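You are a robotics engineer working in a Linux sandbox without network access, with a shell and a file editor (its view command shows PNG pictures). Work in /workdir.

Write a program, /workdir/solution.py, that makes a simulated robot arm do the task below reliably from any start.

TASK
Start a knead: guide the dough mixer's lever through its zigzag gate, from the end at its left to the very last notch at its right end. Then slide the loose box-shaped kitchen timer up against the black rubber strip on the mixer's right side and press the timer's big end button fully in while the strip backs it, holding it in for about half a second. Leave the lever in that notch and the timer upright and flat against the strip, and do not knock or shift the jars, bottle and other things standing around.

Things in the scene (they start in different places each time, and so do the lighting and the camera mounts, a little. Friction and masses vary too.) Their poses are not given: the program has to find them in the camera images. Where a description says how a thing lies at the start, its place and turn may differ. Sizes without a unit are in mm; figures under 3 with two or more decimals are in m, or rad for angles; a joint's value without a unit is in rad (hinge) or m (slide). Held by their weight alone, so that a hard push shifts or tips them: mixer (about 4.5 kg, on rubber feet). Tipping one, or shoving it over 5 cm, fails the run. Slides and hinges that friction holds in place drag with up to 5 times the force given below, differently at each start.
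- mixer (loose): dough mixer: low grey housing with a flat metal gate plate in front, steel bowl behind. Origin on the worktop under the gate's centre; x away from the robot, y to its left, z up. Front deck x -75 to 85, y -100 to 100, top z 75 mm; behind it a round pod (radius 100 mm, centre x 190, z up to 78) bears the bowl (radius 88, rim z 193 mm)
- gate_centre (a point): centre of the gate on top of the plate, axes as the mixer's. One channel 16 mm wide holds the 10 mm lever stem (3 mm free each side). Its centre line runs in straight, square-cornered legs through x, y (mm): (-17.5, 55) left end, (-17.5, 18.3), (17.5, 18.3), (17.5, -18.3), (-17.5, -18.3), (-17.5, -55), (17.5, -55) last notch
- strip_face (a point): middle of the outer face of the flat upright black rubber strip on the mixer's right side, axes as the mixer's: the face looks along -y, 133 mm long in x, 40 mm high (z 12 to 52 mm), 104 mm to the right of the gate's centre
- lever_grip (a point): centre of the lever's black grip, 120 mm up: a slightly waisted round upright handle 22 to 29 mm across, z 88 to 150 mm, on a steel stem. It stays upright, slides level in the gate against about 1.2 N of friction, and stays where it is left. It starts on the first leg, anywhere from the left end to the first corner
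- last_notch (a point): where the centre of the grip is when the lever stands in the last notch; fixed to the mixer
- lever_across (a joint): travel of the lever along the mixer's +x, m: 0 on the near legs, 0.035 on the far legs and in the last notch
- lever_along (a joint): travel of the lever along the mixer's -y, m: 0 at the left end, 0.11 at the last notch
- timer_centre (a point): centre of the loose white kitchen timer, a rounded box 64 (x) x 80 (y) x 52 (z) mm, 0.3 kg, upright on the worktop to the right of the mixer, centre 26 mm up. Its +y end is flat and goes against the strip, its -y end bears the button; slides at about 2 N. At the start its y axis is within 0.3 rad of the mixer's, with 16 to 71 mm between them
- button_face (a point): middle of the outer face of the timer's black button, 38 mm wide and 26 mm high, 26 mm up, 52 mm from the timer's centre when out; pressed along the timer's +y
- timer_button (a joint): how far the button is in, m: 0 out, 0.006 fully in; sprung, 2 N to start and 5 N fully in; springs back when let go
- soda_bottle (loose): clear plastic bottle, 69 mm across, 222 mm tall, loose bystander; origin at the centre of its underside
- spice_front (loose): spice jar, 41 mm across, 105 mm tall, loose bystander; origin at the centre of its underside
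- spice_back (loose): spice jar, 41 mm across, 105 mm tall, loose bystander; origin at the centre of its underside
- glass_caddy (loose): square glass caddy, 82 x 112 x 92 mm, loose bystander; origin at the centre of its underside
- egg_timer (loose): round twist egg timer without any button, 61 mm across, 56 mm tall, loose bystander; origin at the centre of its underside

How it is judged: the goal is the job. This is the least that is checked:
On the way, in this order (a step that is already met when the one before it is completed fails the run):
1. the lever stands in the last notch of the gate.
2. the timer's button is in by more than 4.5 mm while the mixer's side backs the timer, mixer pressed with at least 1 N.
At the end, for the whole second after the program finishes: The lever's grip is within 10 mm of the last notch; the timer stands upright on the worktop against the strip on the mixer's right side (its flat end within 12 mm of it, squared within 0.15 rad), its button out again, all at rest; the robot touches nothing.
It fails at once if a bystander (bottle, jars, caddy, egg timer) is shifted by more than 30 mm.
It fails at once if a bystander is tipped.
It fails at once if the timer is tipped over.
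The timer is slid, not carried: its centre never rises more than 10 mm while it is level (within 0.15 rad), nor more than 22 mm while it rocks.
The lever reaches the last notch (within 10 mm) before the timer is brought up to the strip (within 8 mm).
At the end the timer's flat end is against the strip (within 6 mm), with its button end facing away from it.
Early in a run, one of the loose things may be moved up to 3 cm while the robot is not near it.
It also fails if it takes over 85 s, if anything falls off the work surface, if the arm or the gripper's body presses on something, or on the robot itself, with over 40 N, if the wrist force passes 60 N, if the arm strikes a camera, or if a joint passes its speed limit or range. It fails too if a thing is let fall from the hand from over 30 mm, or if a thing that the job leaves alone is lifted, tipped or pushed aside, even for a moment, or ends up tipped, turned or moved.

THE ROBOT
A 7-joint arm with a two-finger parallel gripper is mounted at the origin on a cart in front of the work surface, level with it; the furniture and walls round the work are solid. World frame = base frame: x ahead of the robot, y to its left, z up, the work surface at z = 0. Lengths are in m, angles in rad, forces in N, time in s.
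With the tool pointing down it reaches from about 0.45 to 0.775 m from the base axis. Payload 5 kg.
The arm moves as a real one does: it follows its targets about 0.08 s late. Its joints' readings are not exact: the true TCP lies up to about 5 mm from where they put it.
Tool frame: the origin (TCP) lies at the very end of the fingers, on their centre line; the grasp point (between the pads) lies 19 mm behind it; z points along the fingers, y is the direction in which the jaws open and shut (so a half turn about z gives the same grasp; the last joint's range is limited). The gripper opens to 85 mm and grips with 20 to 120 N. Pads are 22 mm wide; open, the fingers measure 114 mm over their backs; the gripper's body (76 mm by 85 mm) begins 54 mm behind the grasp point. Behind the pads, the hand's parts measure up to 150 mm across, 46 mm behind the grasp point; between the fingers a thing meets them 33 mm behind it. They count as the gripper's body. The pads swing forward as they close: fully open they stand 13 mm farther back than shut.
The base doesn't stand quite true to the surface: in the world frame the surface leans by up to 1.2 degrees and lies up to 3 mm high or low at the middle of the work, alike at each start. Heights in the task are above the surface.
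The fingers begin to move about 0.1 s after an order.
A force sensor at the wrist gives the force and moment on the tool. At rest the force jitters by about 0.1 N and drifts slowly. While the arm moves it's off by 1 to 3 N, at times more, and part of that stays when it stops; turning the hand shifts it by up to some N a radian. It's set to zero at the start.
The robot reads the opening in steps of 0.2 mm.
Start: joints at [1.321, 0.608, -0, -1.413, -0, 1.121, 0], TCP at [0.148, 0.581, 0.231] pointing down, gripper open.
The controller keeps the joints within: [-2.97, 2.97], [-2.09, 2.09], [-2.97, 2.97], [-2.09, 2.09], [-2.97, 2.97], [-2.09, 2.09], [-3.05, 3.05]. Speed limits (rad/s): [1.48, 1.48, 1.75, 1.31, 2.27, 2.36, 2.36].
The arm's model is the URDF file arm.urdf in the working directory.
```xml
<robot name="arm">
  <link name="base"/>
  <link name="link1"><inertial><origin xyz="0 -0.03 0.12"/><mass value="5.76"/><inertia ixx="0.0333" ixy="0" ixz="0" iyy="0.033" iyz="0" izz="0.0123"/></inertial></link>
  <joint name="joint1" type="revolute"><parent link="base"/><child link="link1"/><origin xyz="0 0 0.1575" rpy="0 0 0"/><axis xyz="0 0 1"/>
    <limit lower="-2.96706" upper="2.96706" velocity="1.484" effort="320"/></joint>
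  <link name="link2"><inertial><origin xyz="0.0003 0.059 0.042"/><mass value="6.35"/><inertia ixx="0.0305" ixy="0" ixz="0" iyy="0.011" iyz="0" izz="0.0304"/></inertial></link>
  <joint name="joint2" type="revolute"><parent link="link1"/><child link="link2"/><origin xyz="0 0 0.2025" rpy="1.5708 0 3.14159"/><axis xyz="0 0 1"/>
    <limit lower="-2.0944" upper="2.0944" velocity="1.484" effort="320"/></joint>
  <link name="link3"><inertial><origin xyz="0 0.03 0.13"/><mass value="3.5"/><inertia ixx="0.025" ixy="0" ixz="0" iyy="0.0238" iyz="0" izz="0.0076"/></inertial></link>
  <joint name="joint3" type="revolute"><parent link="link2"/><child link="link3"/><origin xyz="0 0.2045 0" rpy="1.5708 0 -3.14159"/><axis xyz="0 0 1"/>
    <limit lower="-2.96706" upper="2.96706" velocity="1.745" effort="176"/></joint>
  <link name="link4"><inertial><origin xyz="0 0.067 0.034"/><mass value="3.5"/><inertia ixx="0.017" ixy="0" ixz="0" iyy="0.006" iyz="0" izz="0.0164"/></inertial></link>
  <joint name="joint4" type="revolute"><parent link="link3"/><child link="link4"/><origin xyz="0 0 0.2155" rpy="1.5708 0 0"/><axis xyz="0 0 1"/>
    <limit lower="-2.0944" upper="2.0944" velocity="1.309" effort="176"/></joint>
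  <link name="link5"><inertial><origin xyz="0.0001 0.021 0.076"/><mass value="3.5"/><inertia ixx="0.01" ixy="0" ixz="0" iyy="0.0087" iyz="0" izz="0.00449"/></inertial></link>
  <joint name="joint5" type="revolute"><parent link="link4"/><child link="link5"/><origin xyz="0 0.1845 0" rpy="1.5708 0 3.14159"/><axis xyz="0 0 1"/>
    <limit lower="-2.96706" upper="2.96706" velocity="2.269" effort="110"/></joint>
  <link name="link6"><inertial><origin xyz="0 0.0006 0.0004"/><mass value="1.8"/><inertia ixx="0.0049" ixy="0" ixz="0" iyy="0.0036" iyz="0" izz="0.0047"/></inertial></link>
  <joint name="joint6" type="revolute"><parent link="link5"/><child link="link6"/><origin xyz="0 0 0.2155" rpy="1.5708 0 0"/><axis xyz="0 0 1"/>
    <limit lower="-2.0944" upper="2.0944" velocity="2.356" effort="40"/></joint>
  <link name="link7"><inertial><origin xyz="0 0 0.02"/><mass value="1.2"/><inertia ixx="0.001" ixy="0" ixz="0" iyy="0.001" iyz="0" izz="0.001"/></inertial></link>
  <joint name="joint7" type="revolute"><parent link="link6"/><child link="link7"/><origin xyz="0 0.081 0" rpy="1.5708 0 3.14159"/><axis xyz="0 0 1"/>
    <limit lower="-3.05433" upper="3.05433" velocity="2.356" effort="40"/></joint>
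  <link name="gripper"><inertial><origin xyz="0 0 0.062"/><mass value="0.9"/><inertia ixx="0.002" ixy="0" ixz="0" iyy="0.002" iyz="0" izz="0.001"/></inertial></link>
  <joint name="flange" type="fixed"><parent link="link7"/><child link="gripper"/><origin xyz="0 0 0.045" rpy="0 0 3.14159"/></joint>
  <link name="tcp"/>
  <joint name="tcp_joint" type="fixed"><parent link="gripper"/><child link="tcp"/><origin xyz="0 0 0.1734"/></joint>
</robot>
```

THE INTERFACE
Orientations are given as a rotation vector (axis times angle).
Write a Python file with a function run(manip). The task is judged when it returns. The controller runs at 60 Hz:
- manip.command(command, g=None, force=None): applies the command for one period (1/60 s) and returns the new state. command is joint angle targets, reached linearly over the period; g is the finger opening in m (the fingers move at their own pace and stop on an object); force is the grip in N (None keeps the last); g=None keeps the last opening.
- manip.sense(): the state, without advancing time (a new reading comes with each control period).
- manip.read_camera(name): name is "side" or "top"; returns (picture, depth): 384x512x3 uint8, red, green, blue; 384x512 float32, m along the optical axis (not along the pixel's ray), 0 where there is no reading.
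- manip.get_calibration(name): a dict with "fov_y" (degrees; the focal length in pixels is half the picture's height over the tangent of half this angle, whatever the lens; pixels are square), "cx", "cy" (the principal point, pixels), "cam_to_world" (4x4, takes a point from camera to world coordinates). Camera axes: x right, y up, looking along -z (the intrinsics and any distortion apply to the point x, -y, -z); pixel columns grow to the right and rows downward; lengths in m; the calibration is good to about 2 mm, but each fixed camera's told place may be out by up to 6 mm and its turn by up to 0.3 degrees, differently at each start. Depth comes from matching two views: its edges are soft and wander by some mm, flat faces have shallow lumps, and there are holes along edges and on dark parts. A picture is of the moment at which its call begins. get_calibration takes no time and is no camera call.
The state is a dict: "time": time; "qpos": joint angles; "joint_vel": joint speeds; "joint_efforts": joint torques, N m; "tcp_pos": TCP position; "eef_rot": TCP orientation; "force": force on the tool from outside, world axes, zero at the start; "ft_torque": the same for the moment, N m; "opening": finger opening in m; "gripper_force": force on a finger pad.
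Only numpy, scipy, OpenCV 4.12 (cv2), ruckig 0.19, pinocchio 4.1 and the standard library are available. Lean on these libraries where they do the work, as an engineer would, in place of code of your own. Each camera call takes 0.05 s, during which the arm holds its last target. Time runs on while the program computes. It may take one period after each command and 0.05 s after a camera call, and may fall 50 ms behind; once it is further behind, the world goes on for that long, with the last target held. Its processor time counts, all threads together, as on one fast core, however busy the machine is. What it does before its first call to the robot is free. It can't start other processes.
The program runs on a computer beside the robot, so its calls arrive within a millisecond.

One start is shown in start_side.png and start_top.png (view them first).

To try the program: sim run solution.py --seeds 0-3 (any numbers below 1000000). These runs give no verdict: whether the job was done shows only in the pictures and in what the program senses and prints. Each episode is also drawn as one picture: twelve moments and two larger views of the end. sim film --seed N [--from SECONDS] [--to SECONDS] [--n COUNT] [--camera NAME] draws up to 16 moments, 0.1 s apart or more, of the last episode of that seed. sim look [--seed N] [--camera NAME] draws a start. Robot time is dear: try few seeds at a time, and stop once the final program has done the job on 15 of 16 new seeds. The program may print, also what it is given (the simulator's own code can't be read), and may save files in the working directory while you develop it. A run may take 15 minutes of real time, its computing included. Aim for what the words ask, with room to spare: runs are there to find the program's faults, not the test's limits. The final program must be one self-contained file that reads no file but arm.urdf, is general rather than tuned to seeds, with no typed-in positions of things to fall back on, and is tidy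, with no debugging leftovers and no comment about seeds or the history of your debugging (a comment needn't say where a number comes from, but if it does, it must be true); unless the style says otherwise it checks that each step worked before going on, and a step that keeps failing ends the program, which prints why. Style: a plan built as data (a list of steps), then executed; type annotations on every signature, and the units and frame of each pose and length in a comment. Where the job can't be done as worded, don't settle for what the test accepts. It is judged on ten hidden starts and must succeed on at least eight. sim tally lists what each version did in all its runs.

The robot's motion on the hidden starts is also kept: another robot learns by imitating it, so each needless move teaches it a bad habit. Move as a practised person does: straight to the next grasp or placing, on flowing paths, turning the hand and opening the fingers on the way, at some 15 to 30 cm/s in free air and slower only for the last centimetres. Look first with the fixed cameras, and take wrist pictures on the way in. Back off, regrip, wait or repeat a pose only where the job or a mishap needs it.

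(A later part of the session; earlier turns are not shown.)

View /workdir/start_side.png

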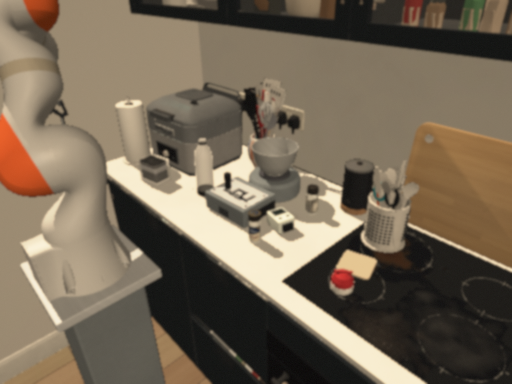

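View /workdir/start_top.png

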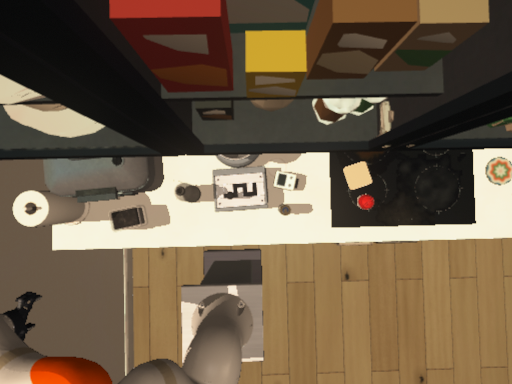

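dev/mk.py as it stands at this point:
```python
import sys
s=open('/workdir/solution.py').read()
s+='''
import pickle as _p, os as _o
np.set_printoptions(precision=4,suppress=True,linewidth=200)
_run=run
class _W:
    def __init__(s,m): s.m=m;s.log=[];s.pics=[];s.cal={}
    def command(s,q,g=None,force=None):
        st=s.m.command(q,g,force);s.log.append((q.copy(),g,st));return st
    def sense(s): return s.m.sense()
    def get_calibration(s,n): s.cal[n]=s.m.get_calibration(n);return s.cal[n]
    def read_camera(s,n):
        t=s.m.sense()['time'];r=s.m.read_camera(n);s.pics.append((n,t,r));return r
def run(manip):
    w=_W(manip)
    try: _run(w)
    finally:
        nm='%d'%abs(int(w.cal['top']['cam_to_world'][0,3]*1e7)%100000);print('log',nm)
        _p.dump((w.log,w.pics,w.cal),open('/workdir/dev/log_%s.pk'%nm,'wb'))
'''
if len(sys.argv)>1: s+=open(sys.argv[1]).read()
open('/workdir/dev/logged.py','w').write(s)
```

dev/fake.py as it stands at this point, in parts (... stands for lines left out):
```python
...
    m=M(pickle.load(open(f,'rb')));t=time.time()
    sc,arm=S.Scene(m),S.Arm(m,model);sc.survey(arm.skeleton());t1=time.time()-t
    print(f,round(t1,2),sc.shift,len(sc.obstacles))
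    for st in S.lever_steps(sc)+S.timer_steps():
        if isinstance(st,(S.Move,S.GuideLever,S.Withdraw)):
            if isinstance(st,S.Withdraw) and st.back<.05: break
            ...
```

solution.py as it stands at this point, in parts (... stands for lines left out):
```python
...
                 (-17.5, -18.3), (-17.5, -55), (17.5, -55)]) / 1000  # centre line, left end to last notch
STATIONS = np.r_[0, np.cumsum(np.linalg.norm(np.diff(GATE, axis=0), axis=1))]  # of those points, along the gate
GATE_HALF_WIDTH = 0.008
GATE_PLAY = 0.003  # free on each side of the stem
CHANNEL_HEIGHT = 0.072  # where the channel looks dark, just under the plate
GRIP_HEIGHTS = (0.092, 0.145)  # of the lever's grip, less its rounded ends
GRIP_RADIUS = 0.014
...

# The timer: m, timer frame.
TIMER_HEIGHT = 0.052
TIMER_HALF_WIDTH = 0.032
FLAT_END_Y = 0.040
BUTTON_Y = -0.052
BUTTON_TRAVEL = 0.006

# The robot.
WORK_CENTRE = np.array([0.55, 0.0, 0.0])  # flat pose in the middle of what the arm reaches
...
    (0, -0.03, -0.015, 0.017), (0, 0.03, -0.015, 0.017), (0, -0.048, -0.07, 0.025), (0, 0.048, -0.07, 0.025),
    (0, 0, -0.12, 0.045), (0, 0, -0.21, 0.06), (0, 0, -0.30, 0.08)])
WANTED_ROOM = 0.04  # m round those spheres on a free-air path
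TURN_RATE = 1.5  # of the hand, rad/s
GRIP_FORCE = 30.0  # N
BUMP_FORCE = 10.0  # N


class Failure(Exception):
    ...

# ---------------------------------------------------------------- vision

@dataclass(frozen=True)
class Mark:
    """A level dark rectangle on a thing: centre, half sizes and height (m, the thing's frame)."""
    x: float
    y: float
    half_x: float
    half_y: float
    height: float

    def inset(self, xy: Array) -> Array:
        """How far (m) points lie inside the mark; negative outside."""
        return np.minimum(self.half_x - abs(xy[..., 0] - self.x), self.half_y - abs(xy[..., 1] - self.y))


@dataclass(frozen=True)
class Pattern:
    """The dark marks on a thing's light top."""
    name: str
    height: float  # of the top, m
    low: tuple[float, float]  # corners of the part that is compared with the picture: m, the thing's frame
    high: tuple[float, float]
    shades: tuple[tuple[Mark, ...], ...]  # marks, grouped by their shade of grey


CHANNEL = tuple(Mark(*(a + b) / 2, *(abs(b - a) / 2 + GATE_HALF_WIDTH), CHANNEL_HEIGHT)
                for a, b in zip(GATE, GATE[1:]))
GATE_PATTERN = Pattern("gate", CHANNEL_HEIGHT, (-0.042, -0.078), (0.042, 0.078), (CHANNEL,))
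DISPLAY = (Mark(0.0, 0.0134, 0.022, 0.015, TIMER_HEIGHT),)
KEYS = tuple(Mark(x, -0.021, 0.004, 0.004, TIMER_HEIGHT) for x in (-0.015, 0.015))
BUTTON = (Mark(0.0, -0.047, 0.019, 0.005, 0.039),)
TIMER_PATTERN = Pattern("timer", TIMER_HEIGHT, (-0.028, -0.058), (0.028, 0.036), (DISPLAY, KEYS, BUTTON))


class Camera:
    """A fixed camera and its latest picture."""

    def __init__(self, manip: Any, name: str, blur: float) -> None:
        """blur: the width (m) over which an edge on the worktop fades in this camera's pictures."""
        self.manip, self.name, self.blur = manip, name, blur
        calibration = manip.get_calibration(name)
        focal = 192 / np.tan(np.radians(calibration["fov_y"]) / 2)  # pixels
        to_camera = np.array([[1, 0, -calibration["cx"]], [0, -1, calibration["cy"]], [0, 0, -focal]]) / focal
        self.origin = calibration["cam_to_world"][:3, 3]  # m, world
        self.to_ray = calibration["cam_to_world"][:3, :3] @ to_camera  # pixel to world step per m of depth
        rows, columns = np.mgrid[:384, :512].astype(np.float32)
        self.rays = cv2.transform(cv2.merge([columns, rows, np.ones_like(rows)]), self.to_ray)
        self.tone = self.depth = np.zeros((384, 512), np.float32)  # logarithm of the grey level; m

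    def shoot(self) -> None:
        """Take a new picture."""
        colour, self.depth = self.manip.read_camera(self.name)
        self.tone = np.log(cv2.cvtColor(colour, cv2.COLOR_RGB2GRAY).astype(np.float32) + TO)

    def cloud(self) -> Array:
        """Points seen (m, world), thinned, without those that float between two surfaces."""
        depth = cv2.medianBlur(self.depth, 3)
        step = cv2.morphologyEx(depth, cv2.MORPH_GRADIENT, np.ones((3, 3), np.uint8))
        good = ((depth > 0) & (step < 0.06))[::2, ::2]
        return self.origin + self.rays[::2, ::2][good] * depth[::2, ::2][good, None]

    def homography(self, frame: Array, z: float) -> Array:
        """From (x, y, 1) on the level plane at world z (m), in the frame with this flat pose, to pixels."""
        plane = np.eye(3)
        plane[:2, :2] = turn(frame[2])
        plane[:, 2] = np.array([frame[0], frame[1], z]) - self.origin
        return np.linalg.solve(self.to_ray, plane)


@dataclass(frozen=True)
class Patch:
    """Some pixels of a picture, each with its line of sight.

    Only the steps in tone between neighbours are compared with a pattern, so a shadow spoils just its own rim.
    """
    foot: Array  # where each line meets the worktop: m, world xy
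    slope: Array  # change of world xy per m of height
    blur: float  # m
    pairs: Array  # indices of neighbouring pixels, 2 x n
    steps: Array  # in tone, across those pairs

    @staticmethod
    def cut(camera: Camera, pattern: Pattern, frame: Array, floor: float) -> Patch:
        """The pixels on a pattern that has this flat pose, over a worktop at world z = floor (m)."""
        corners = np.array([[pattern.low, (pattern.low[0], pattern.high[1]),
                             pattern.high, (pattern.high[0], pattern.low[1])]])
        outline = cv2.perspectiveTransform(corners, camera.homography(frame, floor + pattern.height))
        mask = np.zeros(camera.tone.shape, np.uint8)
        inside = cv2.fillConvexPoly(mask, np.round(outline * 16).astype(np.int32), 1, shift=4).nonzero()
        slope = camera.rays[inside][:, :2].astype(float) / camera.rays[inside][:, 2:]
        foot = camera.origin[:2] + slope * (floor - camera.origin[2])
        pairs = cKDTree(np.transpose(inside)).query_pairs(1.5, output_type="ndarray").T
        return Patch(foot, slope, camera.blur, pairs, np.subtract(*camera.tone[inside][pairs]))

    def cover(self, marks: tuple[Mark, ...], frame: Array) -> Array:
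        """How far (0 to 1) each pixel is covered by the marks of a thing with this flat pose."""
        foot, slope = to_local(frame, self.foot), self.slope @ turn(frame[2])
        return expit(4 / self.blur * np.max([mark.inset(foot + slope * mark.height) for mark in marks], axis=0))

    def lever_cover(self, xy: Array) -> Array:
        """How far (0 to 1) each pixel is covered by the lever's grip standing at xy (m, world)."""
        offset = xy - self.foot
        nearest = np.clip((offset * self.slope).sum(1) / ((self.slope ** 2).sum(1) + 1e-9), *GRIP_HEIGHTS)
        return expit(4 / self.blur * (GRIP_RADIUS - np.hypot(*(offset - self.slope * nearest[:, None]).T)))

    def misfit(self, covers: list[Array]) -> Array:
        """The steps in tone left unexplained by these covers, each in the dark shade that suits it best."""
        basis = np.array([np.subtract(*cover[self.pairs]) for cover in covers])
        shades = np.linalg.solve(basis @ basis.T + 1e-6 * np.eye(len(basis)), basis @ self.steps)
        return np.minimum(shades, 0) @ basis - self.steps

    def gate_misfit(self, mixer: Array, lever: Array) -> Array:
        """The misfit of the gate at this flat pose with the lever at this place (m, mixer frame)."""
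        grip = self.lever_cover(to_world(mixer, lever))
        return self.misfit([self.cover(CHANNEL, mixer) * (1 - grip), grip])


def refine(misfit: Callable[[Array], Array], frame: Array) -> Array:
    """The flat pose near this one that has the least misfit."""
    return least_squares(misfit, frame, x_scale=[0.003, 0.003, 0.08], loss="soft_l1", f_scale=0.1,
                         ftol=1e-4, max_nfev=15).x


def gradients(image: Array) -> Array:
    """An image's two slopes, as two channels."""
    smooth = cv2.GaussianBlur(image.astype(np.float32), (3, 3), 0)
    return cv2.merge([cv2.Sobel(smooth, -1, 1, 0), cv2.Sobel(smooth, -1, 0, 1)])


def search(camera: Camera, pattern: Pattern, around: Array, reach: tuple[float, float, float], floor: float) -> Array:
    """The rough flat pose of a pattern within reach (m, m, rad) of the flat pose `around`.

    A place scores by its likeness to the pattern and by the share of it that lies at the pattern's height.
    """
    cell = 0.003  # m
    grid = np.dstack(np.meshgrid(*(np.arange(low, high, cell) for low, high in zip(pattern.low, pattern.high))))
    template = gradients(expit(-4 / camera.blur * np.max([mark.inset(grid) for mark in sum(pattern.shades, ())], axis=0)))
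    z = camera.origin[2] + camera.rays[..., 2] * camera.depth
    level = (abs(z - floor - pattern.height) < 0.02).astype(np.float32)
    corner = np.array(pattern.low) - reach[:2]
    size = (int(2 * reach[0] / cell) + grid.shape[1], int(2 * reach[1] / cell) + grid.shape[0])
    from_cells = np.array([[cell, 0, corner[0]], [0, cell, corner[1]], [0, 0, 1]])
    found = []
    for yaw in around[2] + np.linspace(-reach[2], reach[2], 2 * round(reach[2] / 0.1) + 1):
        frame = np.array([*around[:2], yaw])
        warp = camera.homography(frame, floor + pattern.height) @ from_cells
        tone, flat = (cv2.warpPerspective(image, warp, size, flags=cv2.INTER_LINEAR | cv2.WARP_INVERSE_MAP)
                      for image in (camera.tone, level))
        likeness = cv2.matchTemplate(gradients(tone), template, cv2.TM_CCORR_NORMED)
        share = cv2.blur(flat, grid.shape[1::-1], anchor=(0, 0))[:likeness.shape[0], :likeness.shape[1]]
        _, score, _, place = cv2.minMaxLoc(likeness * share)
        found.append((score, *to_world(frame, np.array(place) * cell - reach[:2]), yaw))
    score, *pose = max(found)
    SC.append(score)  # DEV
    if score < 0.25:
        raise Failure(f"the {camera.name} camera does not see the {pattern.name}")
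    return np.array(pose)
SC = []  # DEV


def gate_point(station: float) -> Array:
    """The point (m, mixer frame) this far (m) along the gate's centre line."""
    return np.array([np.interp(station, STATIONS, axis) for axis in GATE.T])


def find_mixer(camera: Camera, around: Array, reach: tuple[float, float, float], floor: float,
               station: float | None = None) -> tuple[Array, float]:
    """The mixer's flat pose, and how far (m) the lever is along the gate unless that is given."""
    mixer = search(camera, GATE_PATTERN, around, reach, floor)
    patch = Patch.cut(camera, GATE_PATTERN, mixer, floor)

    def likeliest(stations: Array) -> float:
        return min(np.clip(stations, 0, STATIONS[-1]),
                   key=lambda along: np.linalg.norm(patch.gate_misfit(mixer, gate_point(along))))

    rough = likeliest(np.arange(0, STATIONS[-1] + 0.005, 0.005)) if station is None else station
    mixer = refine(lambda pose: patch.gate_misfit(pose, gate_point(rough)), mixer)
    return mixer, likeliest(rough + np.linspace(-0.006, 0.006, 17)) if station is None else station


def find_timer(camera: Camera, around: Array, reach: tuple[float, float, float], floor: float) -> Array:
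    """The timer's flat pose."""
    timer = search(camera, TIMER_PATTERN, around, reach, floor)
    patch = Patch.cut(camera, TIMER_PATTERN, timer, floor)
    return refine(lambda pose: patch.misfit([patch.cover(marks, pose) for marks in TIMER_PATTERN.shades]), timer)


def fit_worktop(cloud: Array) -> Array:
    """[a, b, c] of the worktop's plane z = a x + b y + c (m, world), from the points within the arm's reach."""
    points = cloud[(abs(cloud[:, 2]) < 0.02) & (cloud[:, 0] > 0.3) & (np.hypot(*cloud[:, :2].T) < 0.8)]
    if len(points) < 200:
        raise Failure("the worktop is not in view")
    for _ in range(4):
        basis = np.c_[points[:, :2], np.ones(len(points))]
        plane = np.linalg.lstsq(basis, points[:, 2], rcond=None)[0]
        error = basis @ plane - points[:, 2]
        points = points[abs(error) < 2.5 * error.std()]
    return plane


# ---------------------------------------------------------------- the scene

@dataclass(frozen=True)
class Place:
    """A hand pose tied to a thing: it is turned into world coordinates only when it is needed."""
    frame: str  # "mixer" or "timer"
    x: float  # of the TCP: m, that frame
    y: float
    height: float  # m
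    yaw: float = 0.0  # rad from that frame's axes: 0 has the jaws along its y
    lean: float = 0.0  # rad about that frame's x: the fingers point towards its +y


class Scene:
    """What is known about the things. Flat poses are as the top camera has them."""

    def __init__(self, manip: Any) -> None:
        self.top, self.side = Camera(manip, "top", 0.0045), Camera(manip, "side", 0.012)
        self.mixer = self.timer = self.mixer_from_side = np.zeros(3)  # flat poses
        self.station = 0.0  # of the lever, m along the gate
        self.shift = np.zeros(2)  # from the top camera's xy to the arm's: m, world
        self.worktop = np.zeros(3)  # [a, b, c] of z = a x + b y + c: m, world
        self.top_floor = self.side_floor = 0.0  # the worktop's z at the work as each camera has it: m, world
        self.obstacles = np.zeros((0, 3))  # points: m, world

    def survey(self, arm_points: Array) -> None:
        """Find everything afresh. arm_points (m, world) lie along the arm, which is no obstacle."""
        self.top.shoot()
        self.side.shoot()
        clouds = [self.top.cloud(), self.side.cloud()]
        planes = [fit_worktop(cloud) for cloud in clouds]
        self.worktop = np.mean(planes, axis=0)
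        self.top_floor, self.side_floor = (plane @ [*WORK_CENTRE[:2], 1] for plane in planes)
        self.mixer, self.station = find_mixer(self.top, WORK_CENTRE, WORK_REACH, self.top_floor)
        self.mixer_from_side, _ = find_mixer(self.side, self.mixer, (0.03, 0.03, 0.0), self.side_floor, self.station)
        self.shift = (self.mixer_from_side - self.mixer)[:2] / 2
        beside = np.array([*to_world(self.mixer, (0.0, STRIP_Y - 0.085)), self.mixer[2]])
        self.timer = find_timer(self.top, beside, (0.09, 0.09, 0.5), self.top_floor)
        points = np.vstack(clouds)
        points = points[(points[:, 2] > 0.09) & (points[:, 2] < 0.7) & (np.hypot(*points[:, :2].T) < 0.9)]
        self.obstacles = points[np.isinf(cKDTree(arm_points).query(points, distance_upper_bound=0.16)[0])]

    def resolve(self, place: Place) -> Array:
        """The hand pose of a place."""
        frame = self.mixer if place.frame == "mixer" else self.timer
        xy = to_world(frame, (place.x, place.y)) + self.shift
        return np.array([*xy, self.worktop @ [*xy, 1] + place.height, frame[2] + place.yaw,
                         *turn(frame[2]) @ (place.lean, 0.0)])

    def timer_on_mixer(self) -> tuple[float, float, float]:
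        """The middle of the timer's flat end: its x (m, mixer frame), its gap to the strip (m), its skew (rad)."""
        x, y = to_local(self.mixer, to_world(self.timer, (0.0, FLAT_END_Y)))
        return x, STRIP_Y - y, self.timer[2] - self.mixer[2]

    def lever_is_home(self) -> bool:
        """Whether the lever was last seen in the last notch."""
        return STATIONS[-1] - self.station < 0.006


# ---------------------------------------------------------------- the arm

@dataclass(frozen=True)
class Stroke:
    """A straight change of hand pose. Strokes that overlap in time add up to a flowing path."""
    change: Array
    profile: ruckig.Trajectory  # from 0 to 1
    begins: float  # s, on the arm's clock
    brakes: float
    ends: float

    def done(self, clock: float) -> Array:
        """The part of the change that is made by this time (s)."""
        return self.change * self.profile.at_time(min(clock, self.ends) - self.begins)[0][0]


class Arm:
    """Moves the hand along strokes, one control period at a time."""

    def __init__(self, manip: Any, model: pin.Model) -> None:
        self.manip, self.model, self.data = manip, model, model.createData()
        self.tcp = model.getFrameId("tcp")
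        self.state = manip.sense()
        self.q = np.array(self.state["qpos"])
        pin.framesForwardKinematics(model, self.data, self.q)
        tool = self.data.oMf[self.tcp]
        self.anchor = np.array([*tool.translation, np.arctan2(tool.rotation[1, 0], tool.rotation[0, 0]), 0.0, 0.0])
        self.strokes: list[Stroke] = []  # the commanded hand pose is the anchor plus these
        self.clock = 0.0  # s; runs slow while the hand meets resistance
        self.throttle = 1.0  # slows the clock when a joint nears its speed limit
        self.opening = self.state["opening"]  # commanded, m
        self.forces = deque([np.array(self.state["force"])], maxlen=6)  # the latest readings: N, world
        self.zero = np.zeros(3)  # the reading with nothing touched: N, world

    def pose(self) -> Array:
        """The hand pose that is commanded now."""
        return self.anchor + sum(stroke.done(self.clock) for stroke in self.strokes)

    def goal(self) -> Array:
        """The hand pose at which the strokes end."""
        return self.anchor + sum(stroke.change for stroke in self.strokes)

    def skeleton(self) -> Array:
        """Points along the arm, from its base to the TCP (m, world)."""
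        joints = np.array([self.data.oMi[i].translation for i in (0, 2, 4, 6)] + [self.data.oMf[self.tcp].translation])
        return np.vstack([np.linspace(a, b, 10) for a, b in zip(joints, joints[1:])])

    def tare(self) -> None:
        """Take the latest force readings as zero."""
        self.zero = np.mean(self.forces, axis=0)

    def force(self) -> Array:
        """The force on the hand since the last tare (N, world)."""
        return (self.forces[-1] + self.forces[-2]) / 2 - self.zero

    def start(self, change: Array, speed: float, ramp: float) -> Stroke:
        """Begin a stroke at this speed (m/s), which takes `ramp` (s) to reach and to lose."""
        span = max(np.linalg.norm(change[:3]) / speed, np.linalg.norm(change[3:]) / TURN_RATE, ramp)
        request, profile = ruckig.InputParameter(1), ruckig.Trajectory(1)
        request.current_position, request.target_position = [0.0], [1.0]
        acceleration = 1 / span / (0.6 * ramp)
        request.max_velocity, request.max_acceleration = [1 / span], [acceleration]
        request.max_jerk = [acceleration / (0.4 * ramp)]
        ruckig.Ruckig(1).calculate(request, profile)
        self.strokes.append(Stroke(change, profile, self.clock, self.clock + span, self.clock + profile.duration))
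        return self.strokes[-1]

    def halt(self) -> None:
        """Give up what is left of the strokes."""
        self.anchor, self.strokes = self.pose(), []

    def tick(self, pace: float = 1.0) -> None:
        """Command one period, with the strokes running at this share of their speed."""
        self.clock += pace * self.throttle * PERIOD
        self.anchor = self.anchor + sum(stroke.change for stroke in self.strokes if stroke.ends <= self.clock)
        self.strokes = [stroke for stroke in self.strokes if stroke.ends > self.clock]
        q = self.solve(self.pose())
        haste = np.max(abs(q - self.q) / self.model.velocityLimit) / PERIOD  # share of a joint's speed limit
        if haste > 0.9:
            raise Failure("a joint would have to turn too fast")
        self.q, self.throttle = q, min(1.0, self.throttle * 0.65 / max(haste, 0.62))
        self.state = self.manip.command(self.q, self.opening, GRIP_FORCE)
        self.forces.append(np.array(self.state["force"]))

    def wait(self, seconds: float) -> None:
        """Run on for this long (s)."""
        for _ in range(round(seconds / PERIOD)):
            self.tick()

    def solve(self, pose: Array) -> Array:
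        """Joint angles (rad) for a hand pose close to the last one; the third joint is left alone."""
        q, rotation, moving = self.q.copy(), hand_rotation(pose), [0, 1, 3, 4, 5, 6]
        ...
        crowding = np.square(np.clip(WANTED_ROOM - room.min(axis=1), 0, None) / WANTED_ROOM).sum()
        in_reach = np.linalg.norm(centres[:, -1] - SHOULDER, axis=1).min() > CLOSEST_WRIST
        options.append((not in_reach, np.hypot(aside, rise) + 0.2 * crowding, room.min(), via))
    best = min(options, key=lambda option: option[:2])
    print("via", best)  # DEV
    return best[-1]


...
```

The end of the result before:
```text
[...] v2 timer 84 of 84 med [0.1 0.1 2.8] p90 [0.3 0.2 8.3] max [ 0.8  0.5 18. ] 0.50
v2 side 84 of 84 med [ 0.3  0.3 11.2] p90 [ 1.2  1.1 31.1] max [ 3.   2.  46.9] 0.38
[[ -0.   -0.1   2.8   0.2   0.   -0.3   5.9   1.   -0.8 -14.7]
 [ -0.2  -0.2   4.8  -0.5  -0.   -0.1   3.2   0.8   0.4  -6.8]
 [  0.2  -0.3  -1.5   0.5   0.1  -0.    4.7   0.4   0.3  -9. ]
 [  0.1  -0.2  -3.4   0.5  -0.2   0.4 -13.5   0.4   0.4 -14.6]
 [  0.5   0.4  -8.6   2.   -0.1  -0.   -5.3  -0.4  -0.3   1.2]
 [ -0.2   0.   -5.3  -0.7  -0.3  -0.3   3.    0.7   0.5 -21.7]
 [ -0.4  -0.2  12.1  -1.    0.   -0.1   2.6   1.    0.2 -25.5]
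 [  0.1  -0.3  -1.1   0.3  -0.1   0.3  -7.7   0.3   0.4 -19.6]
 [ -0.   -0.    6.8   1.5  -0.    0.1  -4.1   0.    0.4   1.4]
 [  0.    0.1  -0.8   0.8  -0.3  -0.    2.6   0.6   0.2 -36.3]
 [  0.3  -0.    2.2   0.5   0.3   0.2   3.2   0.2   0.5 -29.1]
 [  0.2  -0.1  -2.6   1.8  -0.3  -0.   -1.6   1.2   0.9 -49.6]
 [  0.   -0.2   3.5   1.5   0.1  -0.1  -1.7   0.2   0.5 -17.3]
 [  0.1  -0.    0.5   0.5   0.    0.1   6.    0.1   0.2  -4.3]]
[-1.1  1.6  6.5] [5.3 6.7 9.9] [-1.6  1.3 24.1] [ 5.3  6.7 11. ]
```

```bash
cd /workdir; python - <<'E'
s=open('solution.py').read()
s=s.replace("TO=30\n","").replace("+ TO)","+ 30)").replace("    SC.append(score)  # DEV\n","").replace("SC = []  # DEV\n","")
s=s.replace("GATE_PLAY = 0.003  # free on each side of the stem\n","").replace("TIMER_HALF_WIDTH = 0.032\n","").replace("BUTTON_TRAVEL = 0.006\n","")
s=s.replace("TURN_RATE = 1.5 ","MOMENT_ARM = 0.21  # m from the fingertips to where the wrist moment is measured\nTURN_RATE = 1.8 ")
s=s.replace("BUMP_FORCE = 10.0  # N\n","BUMP_FORCE = 8.0  # N\nATTEMPTS = 3\nLAST_START = 58.0  # s; a later attempt could not be finished in time\n")
s=s.replace('''        self.station = 0.0  # of the lever, m along the gate
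''','''        self.station = 0.0  # of the lever, m along the gate
        self.pressed = False  # whether the button has been held in
''')
s=s.replace('''"""Find everything afresh. arm_points (m, world) lie along the arm, which is no obstacle."""''','''"""Find everything with both cameras. arm_points (m, world) lie along the arm, which is no obstacle."""''')
s=s.replace('''        self.shift = (self.mixer_from_side - self.mixer)[:2] / 2
        beside = np.array([*to_world(self.mixer, (0.0, STRIP_Y - 0.085)), self.mixer[2]])
        self.timer = find_timer(self.top, beside, (0.09, 0.09, 0.5), self.top_floor)
''','''        self.shift = (self.mixer_from_side - self.mixer)[:2] / 2  # each camera is about as far out as the other
        self.locate_timer()
''')
s=s.replace('''    def resolve(self''','''    def locate_timer(self) -> None:
        """Find the timer to the mixer's right in the latest top picture."""
        beside = np.array([*to_world(self.mixer, (0.0, STRIP_Y - 0.09)), self.mixer[2]])
        self.timer = find_timer(self.top, beside, (0.08, 0.07, 0.5), self.top_floor)

    def look_again(self) -> None:
        """Bring the mixer, lever and timer up to date from a new top picture."""
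        self.top.shoot()
        mixer, self.station = find_mixer(self.top, self.mixer, (0.04, 0.04, 0.1), self.top_floor)
        self.mixer, self.mixer_from_side = mixer, self.mixer_from_side + mixer - self.mixer
        self.locate_timer()
        print("  look", self.mixer, round(self.station, 4), self.timer, np.array(self.timer_on_mixer()))  # DEV

    def resolve(self''')
s=s.replace('''tuple[float, float, float]:
        """The middle of the timer's flat end: its x (m, mixer frame), its gap to the strip (m), its skew (rad)."""
        x, y = to_local(self.mixer, to_world(self.timer, (0.0, FLAT_END_Y)))
        return x, STRIP_Y - y, self.timer[2] - self.mixer[2]
''','''tuple[float, float]:
        """The gap (m) from the middle of the timer's flat end to the strip, and the timer's skew to it (rad)."""
        flat_end = to_local(self.mixer, to_world(self.timer, (0.0, FLAT_END_Y)))
        return STRIP_Y - flat_end[1], self.timer[2] - self.mixer[2]

    def timer_is_home(self) -> bool:
        """Whether the timer was last seen flat against the strip."""
        gap, skew = self.timer_on_mixer()
        return gap < 0.004 and abs(skew) < 0.07
''')
s=s.replace('''        self.forces = deque([np.array(self.state["force"])], maxlen=6)  # the latest readings: N, world
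        self.zero = np.zeros(3)  # the reading with nothing touched: N, world
''','''        self.wrenches = deque([np.zeros(6)] * 6, maxlen=6)  # the latest wrist readings: N and N m, world
        self.zero = np.zeros(6)  # the reading with nothing touched
''')
s=s.replace('''        """Take the latest force readings as zero."""
        self.zero = np.mean(self.forces, axis=0)''','''        """Take the latest wrist readings as zero."""
        self.zero = np.mean(self.wrenches, axis=0)''')
s=s.replace('''        return (self.forces[-1] + self.forces[-2]) / 2 - self.zero
''','''        return ((self.wrenches[-1] + self.wrenches[-2]) / 2 - self.zero)[:3]

    def tip_force(self) -> Array:
        """The sideways force on the fingertips since the last tare (N, world xy), from the less noisy moment."""
        fingers = self.data.oMf[self.tcp].rotation[:, 2]
        return np.cross((self.wrenches[-1] - self.zero)[3:], fingers)[:2] / MOMENT_ARM
''')
s=s.replace('''        """Give up what is left of the strokes."""
        self.anchor, self.strokes = self.pose(), []
''','''        """Give up what is left of the strokes."""
        self.anchor, self.strokes = self.pose(), []

    def stop_dead(self) -> None:
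        """Halt where the hand really is, short of the target that it lags behind."""
        self.halt()
        self.anchor[:3] = self.state["tcp_pos"]
        self.q = self.solve(self.anchor)
''')
s=s.replace('''self.forces.append(np.array(self.state["force"]))''','''self.wrenches.append(np.r_[self.state["force"], self.state["ft_torque"]])''')
s=s.replace('''    def wait(self, seconds: float) -> None:
        """Run on for this long (s)."""
        for _ in range(round(seconds / PERIOD)):
            self.tick()

''','''    def travel(self, change: Array, speed: float, ramp: float, flow: bool, guarded: bool = False) -> None:
        """Make a stroke in free air, returning as it starts to brake if it is to flow into the next."""
        stroke = self.start(change, speed, ramp)
        while self.clock < (stroke.brakes if flow else stroke.ends):
            self.tick()
            if guarded and np.linalg.norm(self.force()) > BUMP_FORCE:
                raise Failure("the hand bumped into something")

''')
s=s.replace('''    best = min(options, key=lambda option: option[:2])
    print("via", best)  # DEV
    return best[-1]''','''    print("  via", min(options, key=lambda option: option[:2]))  # DEV
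    return min(options, key=lambda option: option[:2])[-1]''')
s=s[:s.index("@dataclass(frozen=True)\nclass Move:")]+'''@dataclass(frozen=True)
class Move:
    """Go to a place through free air, flowing on into the next step."""
    place: Place
    speed: float  # m/s
    opening: float  # of the fingers, set on the way: m
    detour: bool = False  # bend the path round obstacles
    guarded: bool = False  # stop at a bump

    def run(self, arm: Arm, scene: Scene) -> None:
        arm.opening = self.opening
        arm.tare()
        target = scene.resolve(self.place)
        for pose in [choose_via(scene, arm.goal(), target), target] if self.detour else [target]:
            arm.travel(pose - arm.goal(), self.speed, 0.35, flow=True, guarded=self.guarded)


@dataclass(frozen=True)
class Withdraw:
    """Take the hand along the mixer's -y and up to a height, flowing on into the next step."""
    back: float  # m
    height: float  # of the TCP, m; it is never lowered
    speed: float  # m/s

    def run(self, arm: Arm, scene: Scene) -> None:
        x, y, z = arm.goal()[:3]
        up = max(0.0, scene.worktop @ [x, y, 1] + self.height - z)
        arm.travel(np.array([*turn(scene.mixer[2]) @ (0, -self.back), up, 0, 0, 0]), self.speed, 0.35, flow=True)


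@dataclass(frozen=True)
class Settle:
    """Let the hand come to rest."""

    def run(self, arm: Arm, scene: Scene) -> None:
        while arm.strokes:
            arm.tick()


def redirect(arm: Arm, target: Array) -> None:
    """Make the hand's path end at another hand pose; a large correction is finished before going on."""
    change = target - arm.goal()
    arm.start(change, 0.1, 0.25)
    while np.linalg.norm(change[:2]) > 0.006 and arm.strokes:
        arm.tick()


@dataclass(frozen=True)
class RecheckMixer:
    """As the hand nears `place` and hides the gate from above, see from the side if the mixer has been moved."""
    place: Place

    def run(self, arm: Arm, scene: Scene) -> None:
        scene.side.shoot()
        seen, _ = find_mixer(scene.side, scene.mixer_from_side, (0.04, 0.04, 0.2), scene.side_floor, scene.station)
        moved = seen - scene.mixer_from_side
        print("  moved", moved)  # DEV
        moved[2] *= abs(moved[2]) > 0.05  # a smaller turn cannot be told from this side
        if np.linalg.norm(moved[:2]) > 0.003 or moved[2]:
            scene.mixer, scene.mixer_from_side = scene.mixer + moved, scene.mixer_from_side + moved
            redirect(arm, scene.resolve(self.place))


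@dataclass(frozen=True)
class RecheckTimer:
    """As the hand nears `place`, see that the lever is home and where the timer is now."""
    place: Place

    def run(self, arm: Arm, scene: Scene) -> None:
        scene.look_again()
        if not scene.lever_is_home():
            raise Failure("the lever is not in the last notch")
        redirect(arm, scene.resolve(self.place))


def beyond(force: Array | float, limit: Array | float) -> Array:
    """The part of a force (N) that exceeds a limit (N), axis by axis."""
    return force - np.clip(force, -limit, limit)


@dataclass(frozen=True)
class GripLever:
    """Close on the lever, giving way to the finger that touches first.

    The opening at that touch tells how far the hand was off the lever, and so corrects the cameras.
    """
    closing_speed: float  # of the opening, m/s

    def run(self, arm: Arm, scene: Scene) -> None:
        across = turn(scene.mixer[2])[:, 0]
        given, side, first_opening, held = 0.0, 0.0, 0.0, 0  # m; sign; m; periods
        for count in range(round(4.0 / PERIOD)):
            if count <= 8:
                arm.tare()
            push = arm.tip_force() @ across
            if not side and abs(push) > 0.7:
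                side, first_opening = np.sign(push), arm.state["opening"]
            give = 0.002 * beyond(push, 0.7) * PERIOD
            given += give
            arm.anchor[:3] += [*across * give, 0.001 * beyond(arm.force()[2], 2.5) * PERIOD]
            arm.opening = max(0.0, arm.opening - self.closing_speed * PERIOD * np.clip((9 - abs(push)) / 6, 0, 1))
            arm.tick()
            held = held + 1 if arm.state["gripper_force"] > 0.7 * GRIP_FORCE else 0
            if held >= 4 or arm.state["opening"] < 0.016:
                break
        if held < 4 or not 0.016 < arm.state["opening"] < 0.034:
            raise Failure("the fingers did not get hold of the lever")
        arm.opening = 0.0
        miss = side * (first_opening - arm.state["opening"]) / 2  # m
        scene.shift = scene.shift + across * miss
        arm.start(np.array([*across * (miss - given), 0, 0, 0, 0]), 0.02, 0.15)  # back onto the channel's line
        print("  grip", arm.state["opening"], "miss", round(miss, 4), "given", round(given, 4))  # DEV


@dataclass(frozen=True)
class GuideLever:
    """Take the gripped lever along one leg of the gate, giving way to the walls and slowing against resistance."""
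    leg: tuple[float, float]  # m, mixer frame
    speed: float  # m/s
    flow: bool  # round the corner into the next leg

    def run(self, arm: Arm, scene: Scene) -> None:
        leg = turn(scene.mixer[2]) @ self.leg
        stroke = arm.start(np.array([*leg, scene.worktop[:2] @ leg, 0, 0, 0]), self.speed, 0.2)
        axes = pin.rpy.rpyToMatrix(0.0, 0.0, np.arctan2(leg[1], leg[0]))  # along the leg, across it, up
        tolerated = np.array([9.0, 3.0, 3.0])  # N on those axes
        deadline = arm.state["time"] + stroke.ends - stroke.begins + 3.0
        pace = 1.0
        while arm.clock < (stroke.brakes if self.flow else stroke.ends):
            force = arm.force() @ axes
            arm.anchor[:3] += axes @ (0.0012 * beyond(force, tolerated)) * PERIOD
            pace = min(pace + 0.05, np.clip((16 - np.hypot(*force[:2])) / 6, 0, 1))
            arm.tick(pace)
            if arm.state["opening"] < 0.014:
                raise Failure("the lever slipped out of the fingers")
            if arm.state["time"] > deadline:
                raise Failure("the lever is stuck in the gate")


@dataclass(frozen=True)
class Release:
    """Open the fingers, if they hold something, until they are well off it."""
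    opening: float  # m

    def run(self, arm: Arm, scene: Scene) -> None:
        if arm.state["opening"] < 0.005:
            return
        arm.opening = self.opening
        for _ in range(round(1.5 / PERIOD)):
            if arm.state["opening"] > 0.035:
                return
            arm.tick()
        raise Failure("the fingers do not open")


@dataclass(frozen=True)
class TouchButton:
    """Advance along the timer's axis until the fingers feel its button."""
    speed: float  # m/s
    limit: float  # m

    def run(self, arm: Arm, scene: Scene) -> None:
        ahead = turn(scene.timer[2])[:, 1]
        stroke = arm.start(np.array([*ahead * self.limit, 0, 0, 0, 0]), self.speed, 0.35)
        arm.tare()
        while -arm.tip_force() @ ahead < 0.7 or len(arm.strokes) > 1:
            if arm.clock > stroke.ends:
                raise Failure("the fingers did not meet the timer")
            if np.linalg.norm(arm.force()) > BUMP_FORCE:
                raise Failure("the hand bumped into something")
            arm.tick()
        arm.halt()
        print("  touch", to_local(scene.timer, arm.state["tcp_pos"][:2] - scene.shift), arm.state["time"])  # DEV


@dataclass(frozen=True)
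class SlideTimer:
    """Push the timer up to the strip by its button end, steering it square on the way.

    A pushed box runs like a barrow: a point near its far end, the "wheel", keeps to the box's own heading.
    """
    speed: float  # of the fingers, m/s

    def run(self, arm: Arm, scene: Scene) -> None:
        gap, skew = scene.timer_on_mixer()
        handles = 0.03 - BUTTON_Y  # from the fingers to the wheel, m
        travel = (arm.anchor[:2] - arm.state["tcp_pos"][:2]) @ turn(arm.anchor[3])[:, 1]  # commanded so far, m
        bend = np.clip(gap - travel - 0.002, max(0.03 * abs(skew), 0.002), 0.04)  # travel that squares it, m
        goal, unturned = max(gap, travel + bend), -skew
        while travel < goal:
            heading = turn(arm.anchor[3])
            resistance = -arm.tip_force() @ heading[:, 1]
            if resistance > 8.0:
                break
            curvature = abs(skew) / bend if unturned else 0.0  # rad/m
            step = self.speed * PERIOD / np.hypot(1, handles * curvature) * np.clip((9 - resistance) / 5, 0, 1)
            angle = np.clip(unturned, -curvature * step, curvature * step)
            arm.anchor += [*heading @ (handles * angle, step), 0, angle, *(turn(angle) - np.eye(2)) @ arm.anchor[4:]]
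            travel, unturned = travel + step, unturned - angle
            arm.tick()
        print("  slid", round(travel, 4), round(gap, 4), unturned, arm.tip_force(), arm.state["time"])  # DEV


@dataclass(frozen=True)
class PressButton:
    """Press on until the button bottoms with the strip behind the timer, and hold it there.

    The hand gives way sideways, so that the strip can square the timer.
    """
    force: float  # N; twice what the button needs, and far more than slides a timer that is not backed
    hold: float  # s

    def run(self, arm: Arm, scene: Scene) -> None:
        heading = turn(arm.anchor[3])
        start, held = arm.anchor[:2].copy(), 0.0
        for _ in range(round(5.0 / PERIOD)):
            sideways, back = arm.tip_force() @ heading
            arm.anchor[:2] += heading @ (beyond(sideways, 0.5), self.force + back) * 0.0018 * PERIOD
            arm.tick()
            held = held + PERIOD if -back > 0.75 * self.force else 0.0
            if held >= self.hold:
                scene.pressed = True
                print("  pressed", (arm.anchor[:2] - start) @ heading, arm.tip_force() @ heading, arm.force()[:2] @ heading, arm.state["time"])  # DEV
                return
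            if np.linalg.norm(arm.anchor[:2] - start) > 0.03:
                break
        raise Failure("the button did not meet a firm stop")


@dataclass(frozen=True)
class CheckResult:
    """See that the lever is home and the timer stands flat against the strip."""

    def run(self, arm: Arm, scene: Scene) -> None:
        scene.look_again()
        if not scene.lever_is_home():
            raise Failure("the lever is not in the last notch")
        if not scene.timer_is_home():
            gap, skew = scene.timer_on_mixer()
            raise Failure(f"the timer ended {gap * 1000:.0f} mm from the strip and {skew:.2f} rad askew")


@dataclass(frozen=True)
class LookAgain:
    """See how things stand."""

    def run(self, arm: Arm, scene: Scene) -> None:
        scene.look_again()


# ---------------------------------------------------------------- the plan

def lever_steps(station: float) -> list[Step]:
    """Grip the lever, which is this far (m) along the gate, take it to the last notch and slip off it sideways."""
    lever = gate_point(station)
    over, near, grip = (Place("mixer", *lever, height, yaw=np.pi / 2) for height in (0.205, 0.170, 0.110))
    legs = np.diff([lever, *GATE[STATIONS > station]], axis=0)
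    legs[-1, 0] += 0.0025  # m; the lever trails the hand, and is to be seated at the end of the notch
    return [
        Move(over, speed=0.28, opening=0.068, detour=True),
        Move(near, speed=0.10, opening=0.068),
        RecheckMixer(near),
        Move(grip, speed=0.09, opening=0.068, guarded=True),
        GripLever(closing_speed=0.055),
        *(GuideLever(tuple(leg), speed=0.045, flow=i < len(legs) - 1) for i, leg in enumerate(legs)),
        Release(opening=0.055),
        Withdraw(back=0.06, height=0.115, speed=0.16),
    ]


def timer_steps() -> list[Step]:
    """Come down behind the timer with the fingers shut and the hand leaning back; slide it, press, leave."""
    over, near, behind = (Place("timer", 0.0, BUTTON_Y - 0.034, height, lean=0.25) for height in (0.105, 0.07, 0.022))
    return [
        Move(over, speed=0.22, opening=0.0, detour=True),
        Move(near, speed=0.10, opening=0.0),
        RecheckTimer(near),
        Move(behind, speed=0.09, opening=0.0, guarded=True),
        TouchButton(speed=0.04, limit=0.055),
        SlideTimer(speed=0.04),
        PressButton(force=10.0, hold=0.5),
        Withdraw(back=0.02, height=0.0, speed=0.06),
        Withdraw(back=0.015, height=0.09, speed=0.16),
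        Settle(),
        CheckResult(),
    ]


def recovery_steps() -> list[Step]:
    """After a mishap: let go, lift clear, and look from where the arm hides neither the gate nor the timer."""
    return [
        Release(opening=0.068),
        Withdraw(back=0.005, height=0.19, speed=0.12),
        Move(Place("mixer", -0.02, -0.30, 0.19, lean=0.25), speed=0.22, opening=0.0, detour=True),
        Settle(),
        LookAgain(),
    ]


def make_plan(scene: Scene) -> list[Step]:
    """The steps for what is still to be done."""
    if not scene.lever_is_home():
        return lever_steps(scene.station) + timer_steps()
    return [] if scene.pressed and scene.timer_is_home() else timer_steps()


def execute(plan: list[Step], arm: Arm, scene: Scene) -> None:
    """Carry out the steps in order."""
    for step in plan:
        print(type(step).__name__, round(arm.manip.sense()["time"], 2), end="; ")  # DEV
        step.run(arm, scene)


def run(manip: Any) -> None:
    """Do the job, starting afresh from what the cameras show if a step fails."""
    model = pin.buildModelFromUrdf("arm.urdf")
    arm, scene = Arm(manip, model), Scene(manip)
    try:
        scene.survey(arm.skeleton())
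        print("survey", scene.mixer, scene.station, np.array(scene.timer_on_mixer()), scene.shift)  # DEV
        for attempt in range(1, ATTEMPTS + 1):
            try:
                execute(make_plan(scene), arm, scene)
                print("Done: the lever is in the last notch, the timer is against the strip and its button was pressed.")
                return
            except Failure as failure:
                print(f"Attempt {attempt} failed: {failure}.")
                arm.stop_dead()
                execute(recovery_steps(), arm, scene)
                if attempt == ATTEMPTS or arm.state["time"] > LAST_START:
                    raise
    except Failure as failure:
        print(f"Giving up: {failure}.")
'''
open('solution.py','w').write(s)
E
sed -i 's/S.lever_steps(sc)/S.lever_steps(sc.station)/; /qq=abs/d' dev/fake.py; python dev/fake.py | grep -v '^dev' | cut -c1-130 | head -12; python dev/mk.py; sim run dev/logged.py --seeds 2-5
```

```text
  via (False, np.float64(0.0), np.float64(0.05842146498238879), array([0.3925, 0.1608, 0.2153, 1.3997, 0.    , 0.    ]))
  via (False, np.float64(0.0), np.float64(0.05355652984436108), array([ 0.5335, -0.3013,  0.1114,  0.433 ,  0.1615, -0.0179]))
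   t 10.1 [1.32 1.03 0.   1.99 0.24 1.14 1.77] [0.45 0.26 0.   0.49 0.15 0.17 0.53] 1.43
  via (False, np.float64(0.06), np.float64(0.050334272669564195), array([0.4248, 0.0705, 0.2697, 1.6332, 0.    , 0.    ]))
  via (False, np.float64(0.0), np.float64(0.052202329309010954), array([ 0.5414, -0.2662,  0.1103,  0.6816,  0.1609,  0.0226]))
   t 10.6 [1.32 1.04 0.   1.97 0.21 1.18 1.98] [0.46 0.29 0.   0.49 0.13 0.19 0.57] 1.27
  via (False, np.float64(0.04242640687119285), np.float64(0.04704081508812055), array([0.4114, 0.0923, 0.2398, 1.5252, 0.    , 0. 
  via (False, np.float64(0.0), np.float64(0.051796433392757996), array([ 0.5363, -0.242 ,  0.112 ,  0.6605,  0.16  ,  0.0284]))
   t 10.5 [1.32 1.01 0.   2.   0.2  1.16 1.79] [0.46 0.33 0.   0.5  0.15 0.2  0.52] 1.16
  via (False, np.float64(0.001271595274111507), np.float64(0.03681052321016565), array([0.4043, 0.1924, 0.2167, 1.4049, 0.    , 0.
  via (False, np.float64(0.0), np.float64(0.05311197444955364), array([ 0.5444, -0.2781,  0.1134,  0.3378,  0.157 , -0.0419]))
   t 10.4 [1.32 0.99 0.   1.92 0.27 1.12 1.71] [0.43 0.24 0.   0.46 0.14 0.14 0.55] 1.28
seed 2: ran (17.46 s, 0.16 s of it while the program computed)
  peaks (forces smoothed over 0.04 s; joint_speed as a share of its limit): {'wrist_N': 10.78, 'joint_speed': 0.54}
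  printed:
    survey [ 0.5554 -0.0545 -0.1212] 0.0245 [ 0.0608 -0.1396] [0.0001 0.0048]
    Move 0.26;   via (False, np.float64(0.0), np.float64(0.04790306533980192), array([0.4041, 0.1922, 0.2168, 1.4046, 0.    , 0.    ]))
    Move 2.83; RecheckMixer 3.19;   moved [-0.0002 -0.0017 -0.0024]
    Move 3.24; GripLever 3.92;   grip 0.027084 miss -0.0042 given -0.0016
    GuideLever 4.84; GuideLever 5.12; GuideLever 5.91; GuideLever 6.72; GuideLever 7.51; GuideLever 8.32; Release 9.38; Withdraw 9.54; Move 9.93;   via (False, np.float64(0.0), np.float64(0.04225617573899302), array([ 0.5395, -0.2779,  0.1133,  0.3378,  0.157 , -0.0419]))
    Move 10.91; RecheckTimer 11.26;   look [ 0.5553 -0.0536 -0.1097] 0.2128 [ 0.5566 -0.2605 -0.2616] [ 0.0619 -0.1519]
    Move 11.31; TouchButton 11.84;   touch [ 0.     -0.0727] 12.425
    SlideTimer 12.43;   slid 0.0625 0.0619 0.0 [ 0.1185 -1.6209] 13.9583
    PressButton 13.96;   pressed [0.0013 0.0054] [  0.0423 -10.0629] [ -0.3191 -10.114 ] 14.9583
    Withdraw 14.96; Withdraw 15.31; Settle 15.76; CheckResult 16.11;   look [ 0.5552 -0.0537 -0.1092] 0.2128 [ 0.5718 -0.2011 -0.1244] [ 0.0007 -0.0152]
    Done: the lever is in the last notch, the timer is against the strip and its button was pressed.
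    log 36594
seed 3: ran (17.3 s, 0.18 s of it while the program computed)
  peaks (forces smoothed over 0.04 s; joint_speed as a share of its limit): {'wrist_N': 11.16, 'joint_speed': 0.51}
  printed:
    survey [ 0.5034 -0.0268 -0.0094] 0.0065 [0.0447 0.1848] [0.0014 0.0022]
    Move 0.23;   via (False, np.float64(0.04022984135551215), np.float64(0.03179919643344403), array([0.4368, 0.1077, 0.2398, 1.5254, 0.    , 0.    ]))
    Move 2.59; RecheckMixer 2.96;   moved [-0.0037  0.0001  0.0311]
    Move 3.01; GripLever 3.69;   grip 0.027084 miss 0.0023 given 0.0004
    GuideLever 4.61; GuideLever 5.29; GuideLever 6.08; GuideLever 6.89; GuideLever 7.67; GuideLever 8.49; Release 9.54; Withdraw 9.71; Move 10.09;   via (False, np.float64(0.0), np.float64(0.044655287942419596), array([ 0.5371, -0.2422,  0.112 ,  0.6605,  0.16  ,  0.0284]))
    Move 10.96; RecheckTimer 11.31;   look [ 0.5028 -0.0259  0.0197] 0.215 [ 0.5259 -0.2153  0.1487] [0.0462 0.129 ]
    Move 11.36; TouchButton 11.89;   touch [ 0.    -0.062] 12.7417
    SlideTimer 12.74;   slid 0.0463 0.0462 0.0 [-0.6917 -2.4014] 13.8583
    PressButton 13.86;   pressed [-0.0024  0.0046] [-2.6941 -9.4072] [ -2.8509 -10.2769] 14.7583
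    Withdraw 14.76; Withdraw 15.11; Settle 15.54; CheckResult 15.89;   look [ 0.5027 -0.0259  0.0194] 0.215 [ 0.5155 -0.1713  0.0604] [0.0016 0.041 ]
    Done: the lever is in the last notch, the timer is against the strip and its button was pressed.
    log 88715
seed 4: ran (16.99 s, 0.21 s of it while the program computed)
  peaks (forces smoothed over 0.04 s; joint_speed as a share of its limit): {'wrist_N': 10.98, 'joint_speed': 0.54}
  printed:
    survey [ 0.5075 -0.1167 -0.1198] 0.02225 [0.0263 0.2112] [ 0.001  -0.0022]
    Move 0.26;   via (False, np.float64(0.0), np.float64(0.05903488911906843), array([0.3737, 0.1487, 0.2178, 1.4055, 0.    , 0.    ]))
    Move 2.96; RecheckMixer 3.33;   moved [-0.0017 -0.0013  0.0356]
    Move 3.38; GripLever 4.06;   grip 0.027084 miss 0.0056 given 0.0025
    GuideLever 4.99; GuideLever 5.33; GuideLever 6.11; GuideLever 6.92; GuideLever 7.71; GuideLever 8.53; Release 9.57; Withdraw 9.74; Move 10.12;   via (False, np.float64(0.0), np.float64(0.052655022453814246), array([ 0.5207, -0.3265,  0.1152,  0.5673,  0.1618,  0.0148]))
    Move 10.97; RecheckTimer 11.32;   look [ 0.508  -0.1163 -0.1042] 0.215 [ 0.5066 -0.2874  0.0922] [0.0271 0.1964]
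    Move 11.38; TouchButton 11.91;   touch [ 0.     -0.0654] 12.675
    SlideTimer 12.68;   slid 0.0271 0.0271 0.0 [-0.286  -1.7376] 13.4083
    PressButton 13.41;   pressed [-0.0022  0.0063] [-2.524  -9.3168] [-1.3392 -9.7941] 14.4417
    Withdraw 14.44; Withdraw 14.79; Settle 15.24; CheckResult 15.59;   look [ 0.508  -0.1163 -0.1041] 0.215 [ 0.5    -0.2603 -0.108 ] [-0.     -0.0039]
    Done: the lever is in the last notch, the timer is against the strip and its button was pressed.
    log 93373
seed 5: ran (17.96 s, 0.21 s of it while the program computed)
  peaks (forces smoothed over 0.04 s; joint_speed as a share of its limit): {'wrist_N': 10.3, 'joint_speed': 0.57}
  printed:
    survey [ 0.4726 -0.095  -0.0812] 0.0035000000000000005 [ 0.0487 -0.2679] [-0.0004  0.0015]
    Move 0.26;   via (False, np.float64(0.03), np.float64(0.0644212324091387), array([0.3502, 0.177 , 0.2484, 1.4306, 0.    , 0.    ]))
    Move 2.76; RecheckMixer 3.12;   moved [-0.0005 -0.0003  0.0168]
    Move 3.17; GripLever 3.86;   grip 0.027084 miss 0.001 given 0.0003
    GuideLever 4.78; GuideLever 5.53; GuideLever 6.31; GuideLever 7.12; GuideLever 7.91; GuideLever 8.72; Release 9.78; Withdraw 9.94; Move 10.32;   via (False, np.float64(0.0), np.float64(0.048891129525673954), array([ 0.4622, -0.3119,  0.1164,  0.2944,  0.1527, -0.0556]))
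    Move 11.38; RecheckTimer 11.72;   look [ 0.4724 -0.0948 -0.0601] 0.215 [ 0.4794 -0.2873 -0.3522] [ 0.0494 -0.2921]
    Move 11.78; TouchButton 12.31;   touch [ 0.    -0.068] 13.0083
    SlideTimer 13.01;   slid 0.0498 0.0494 0.0 [ 0.2022 -1.7892] 14.3417
    PressButton 14.34;   pressed [0.003  0.0066] [ 2.8387 -9.4025] [  2.1712 -10.1163] 15.425
    Withdraw 15.43; Withdraw 15.78; Settle 16.21; CheckResult 16.56;   look [ 0.4724 -0.0948 -0.06  ] 0.215 [ 0.499  -0.2408 -0.0275] [0.0002 0.0326]
    Done: the lever is in the last notch, the timer is against the strip and its button was pressed.
    log 39800
seed 2 drawn, picture: /workdir/pics/film_20_2.png
seed 3 drawn, picture: /workdir/pics/film_20_3.png
seed 4 drawn, picture: /workdir/pics/film_20_4.png
seed 5 drawn, picture: /workdir/pics/film_20_5.png
4 run
```

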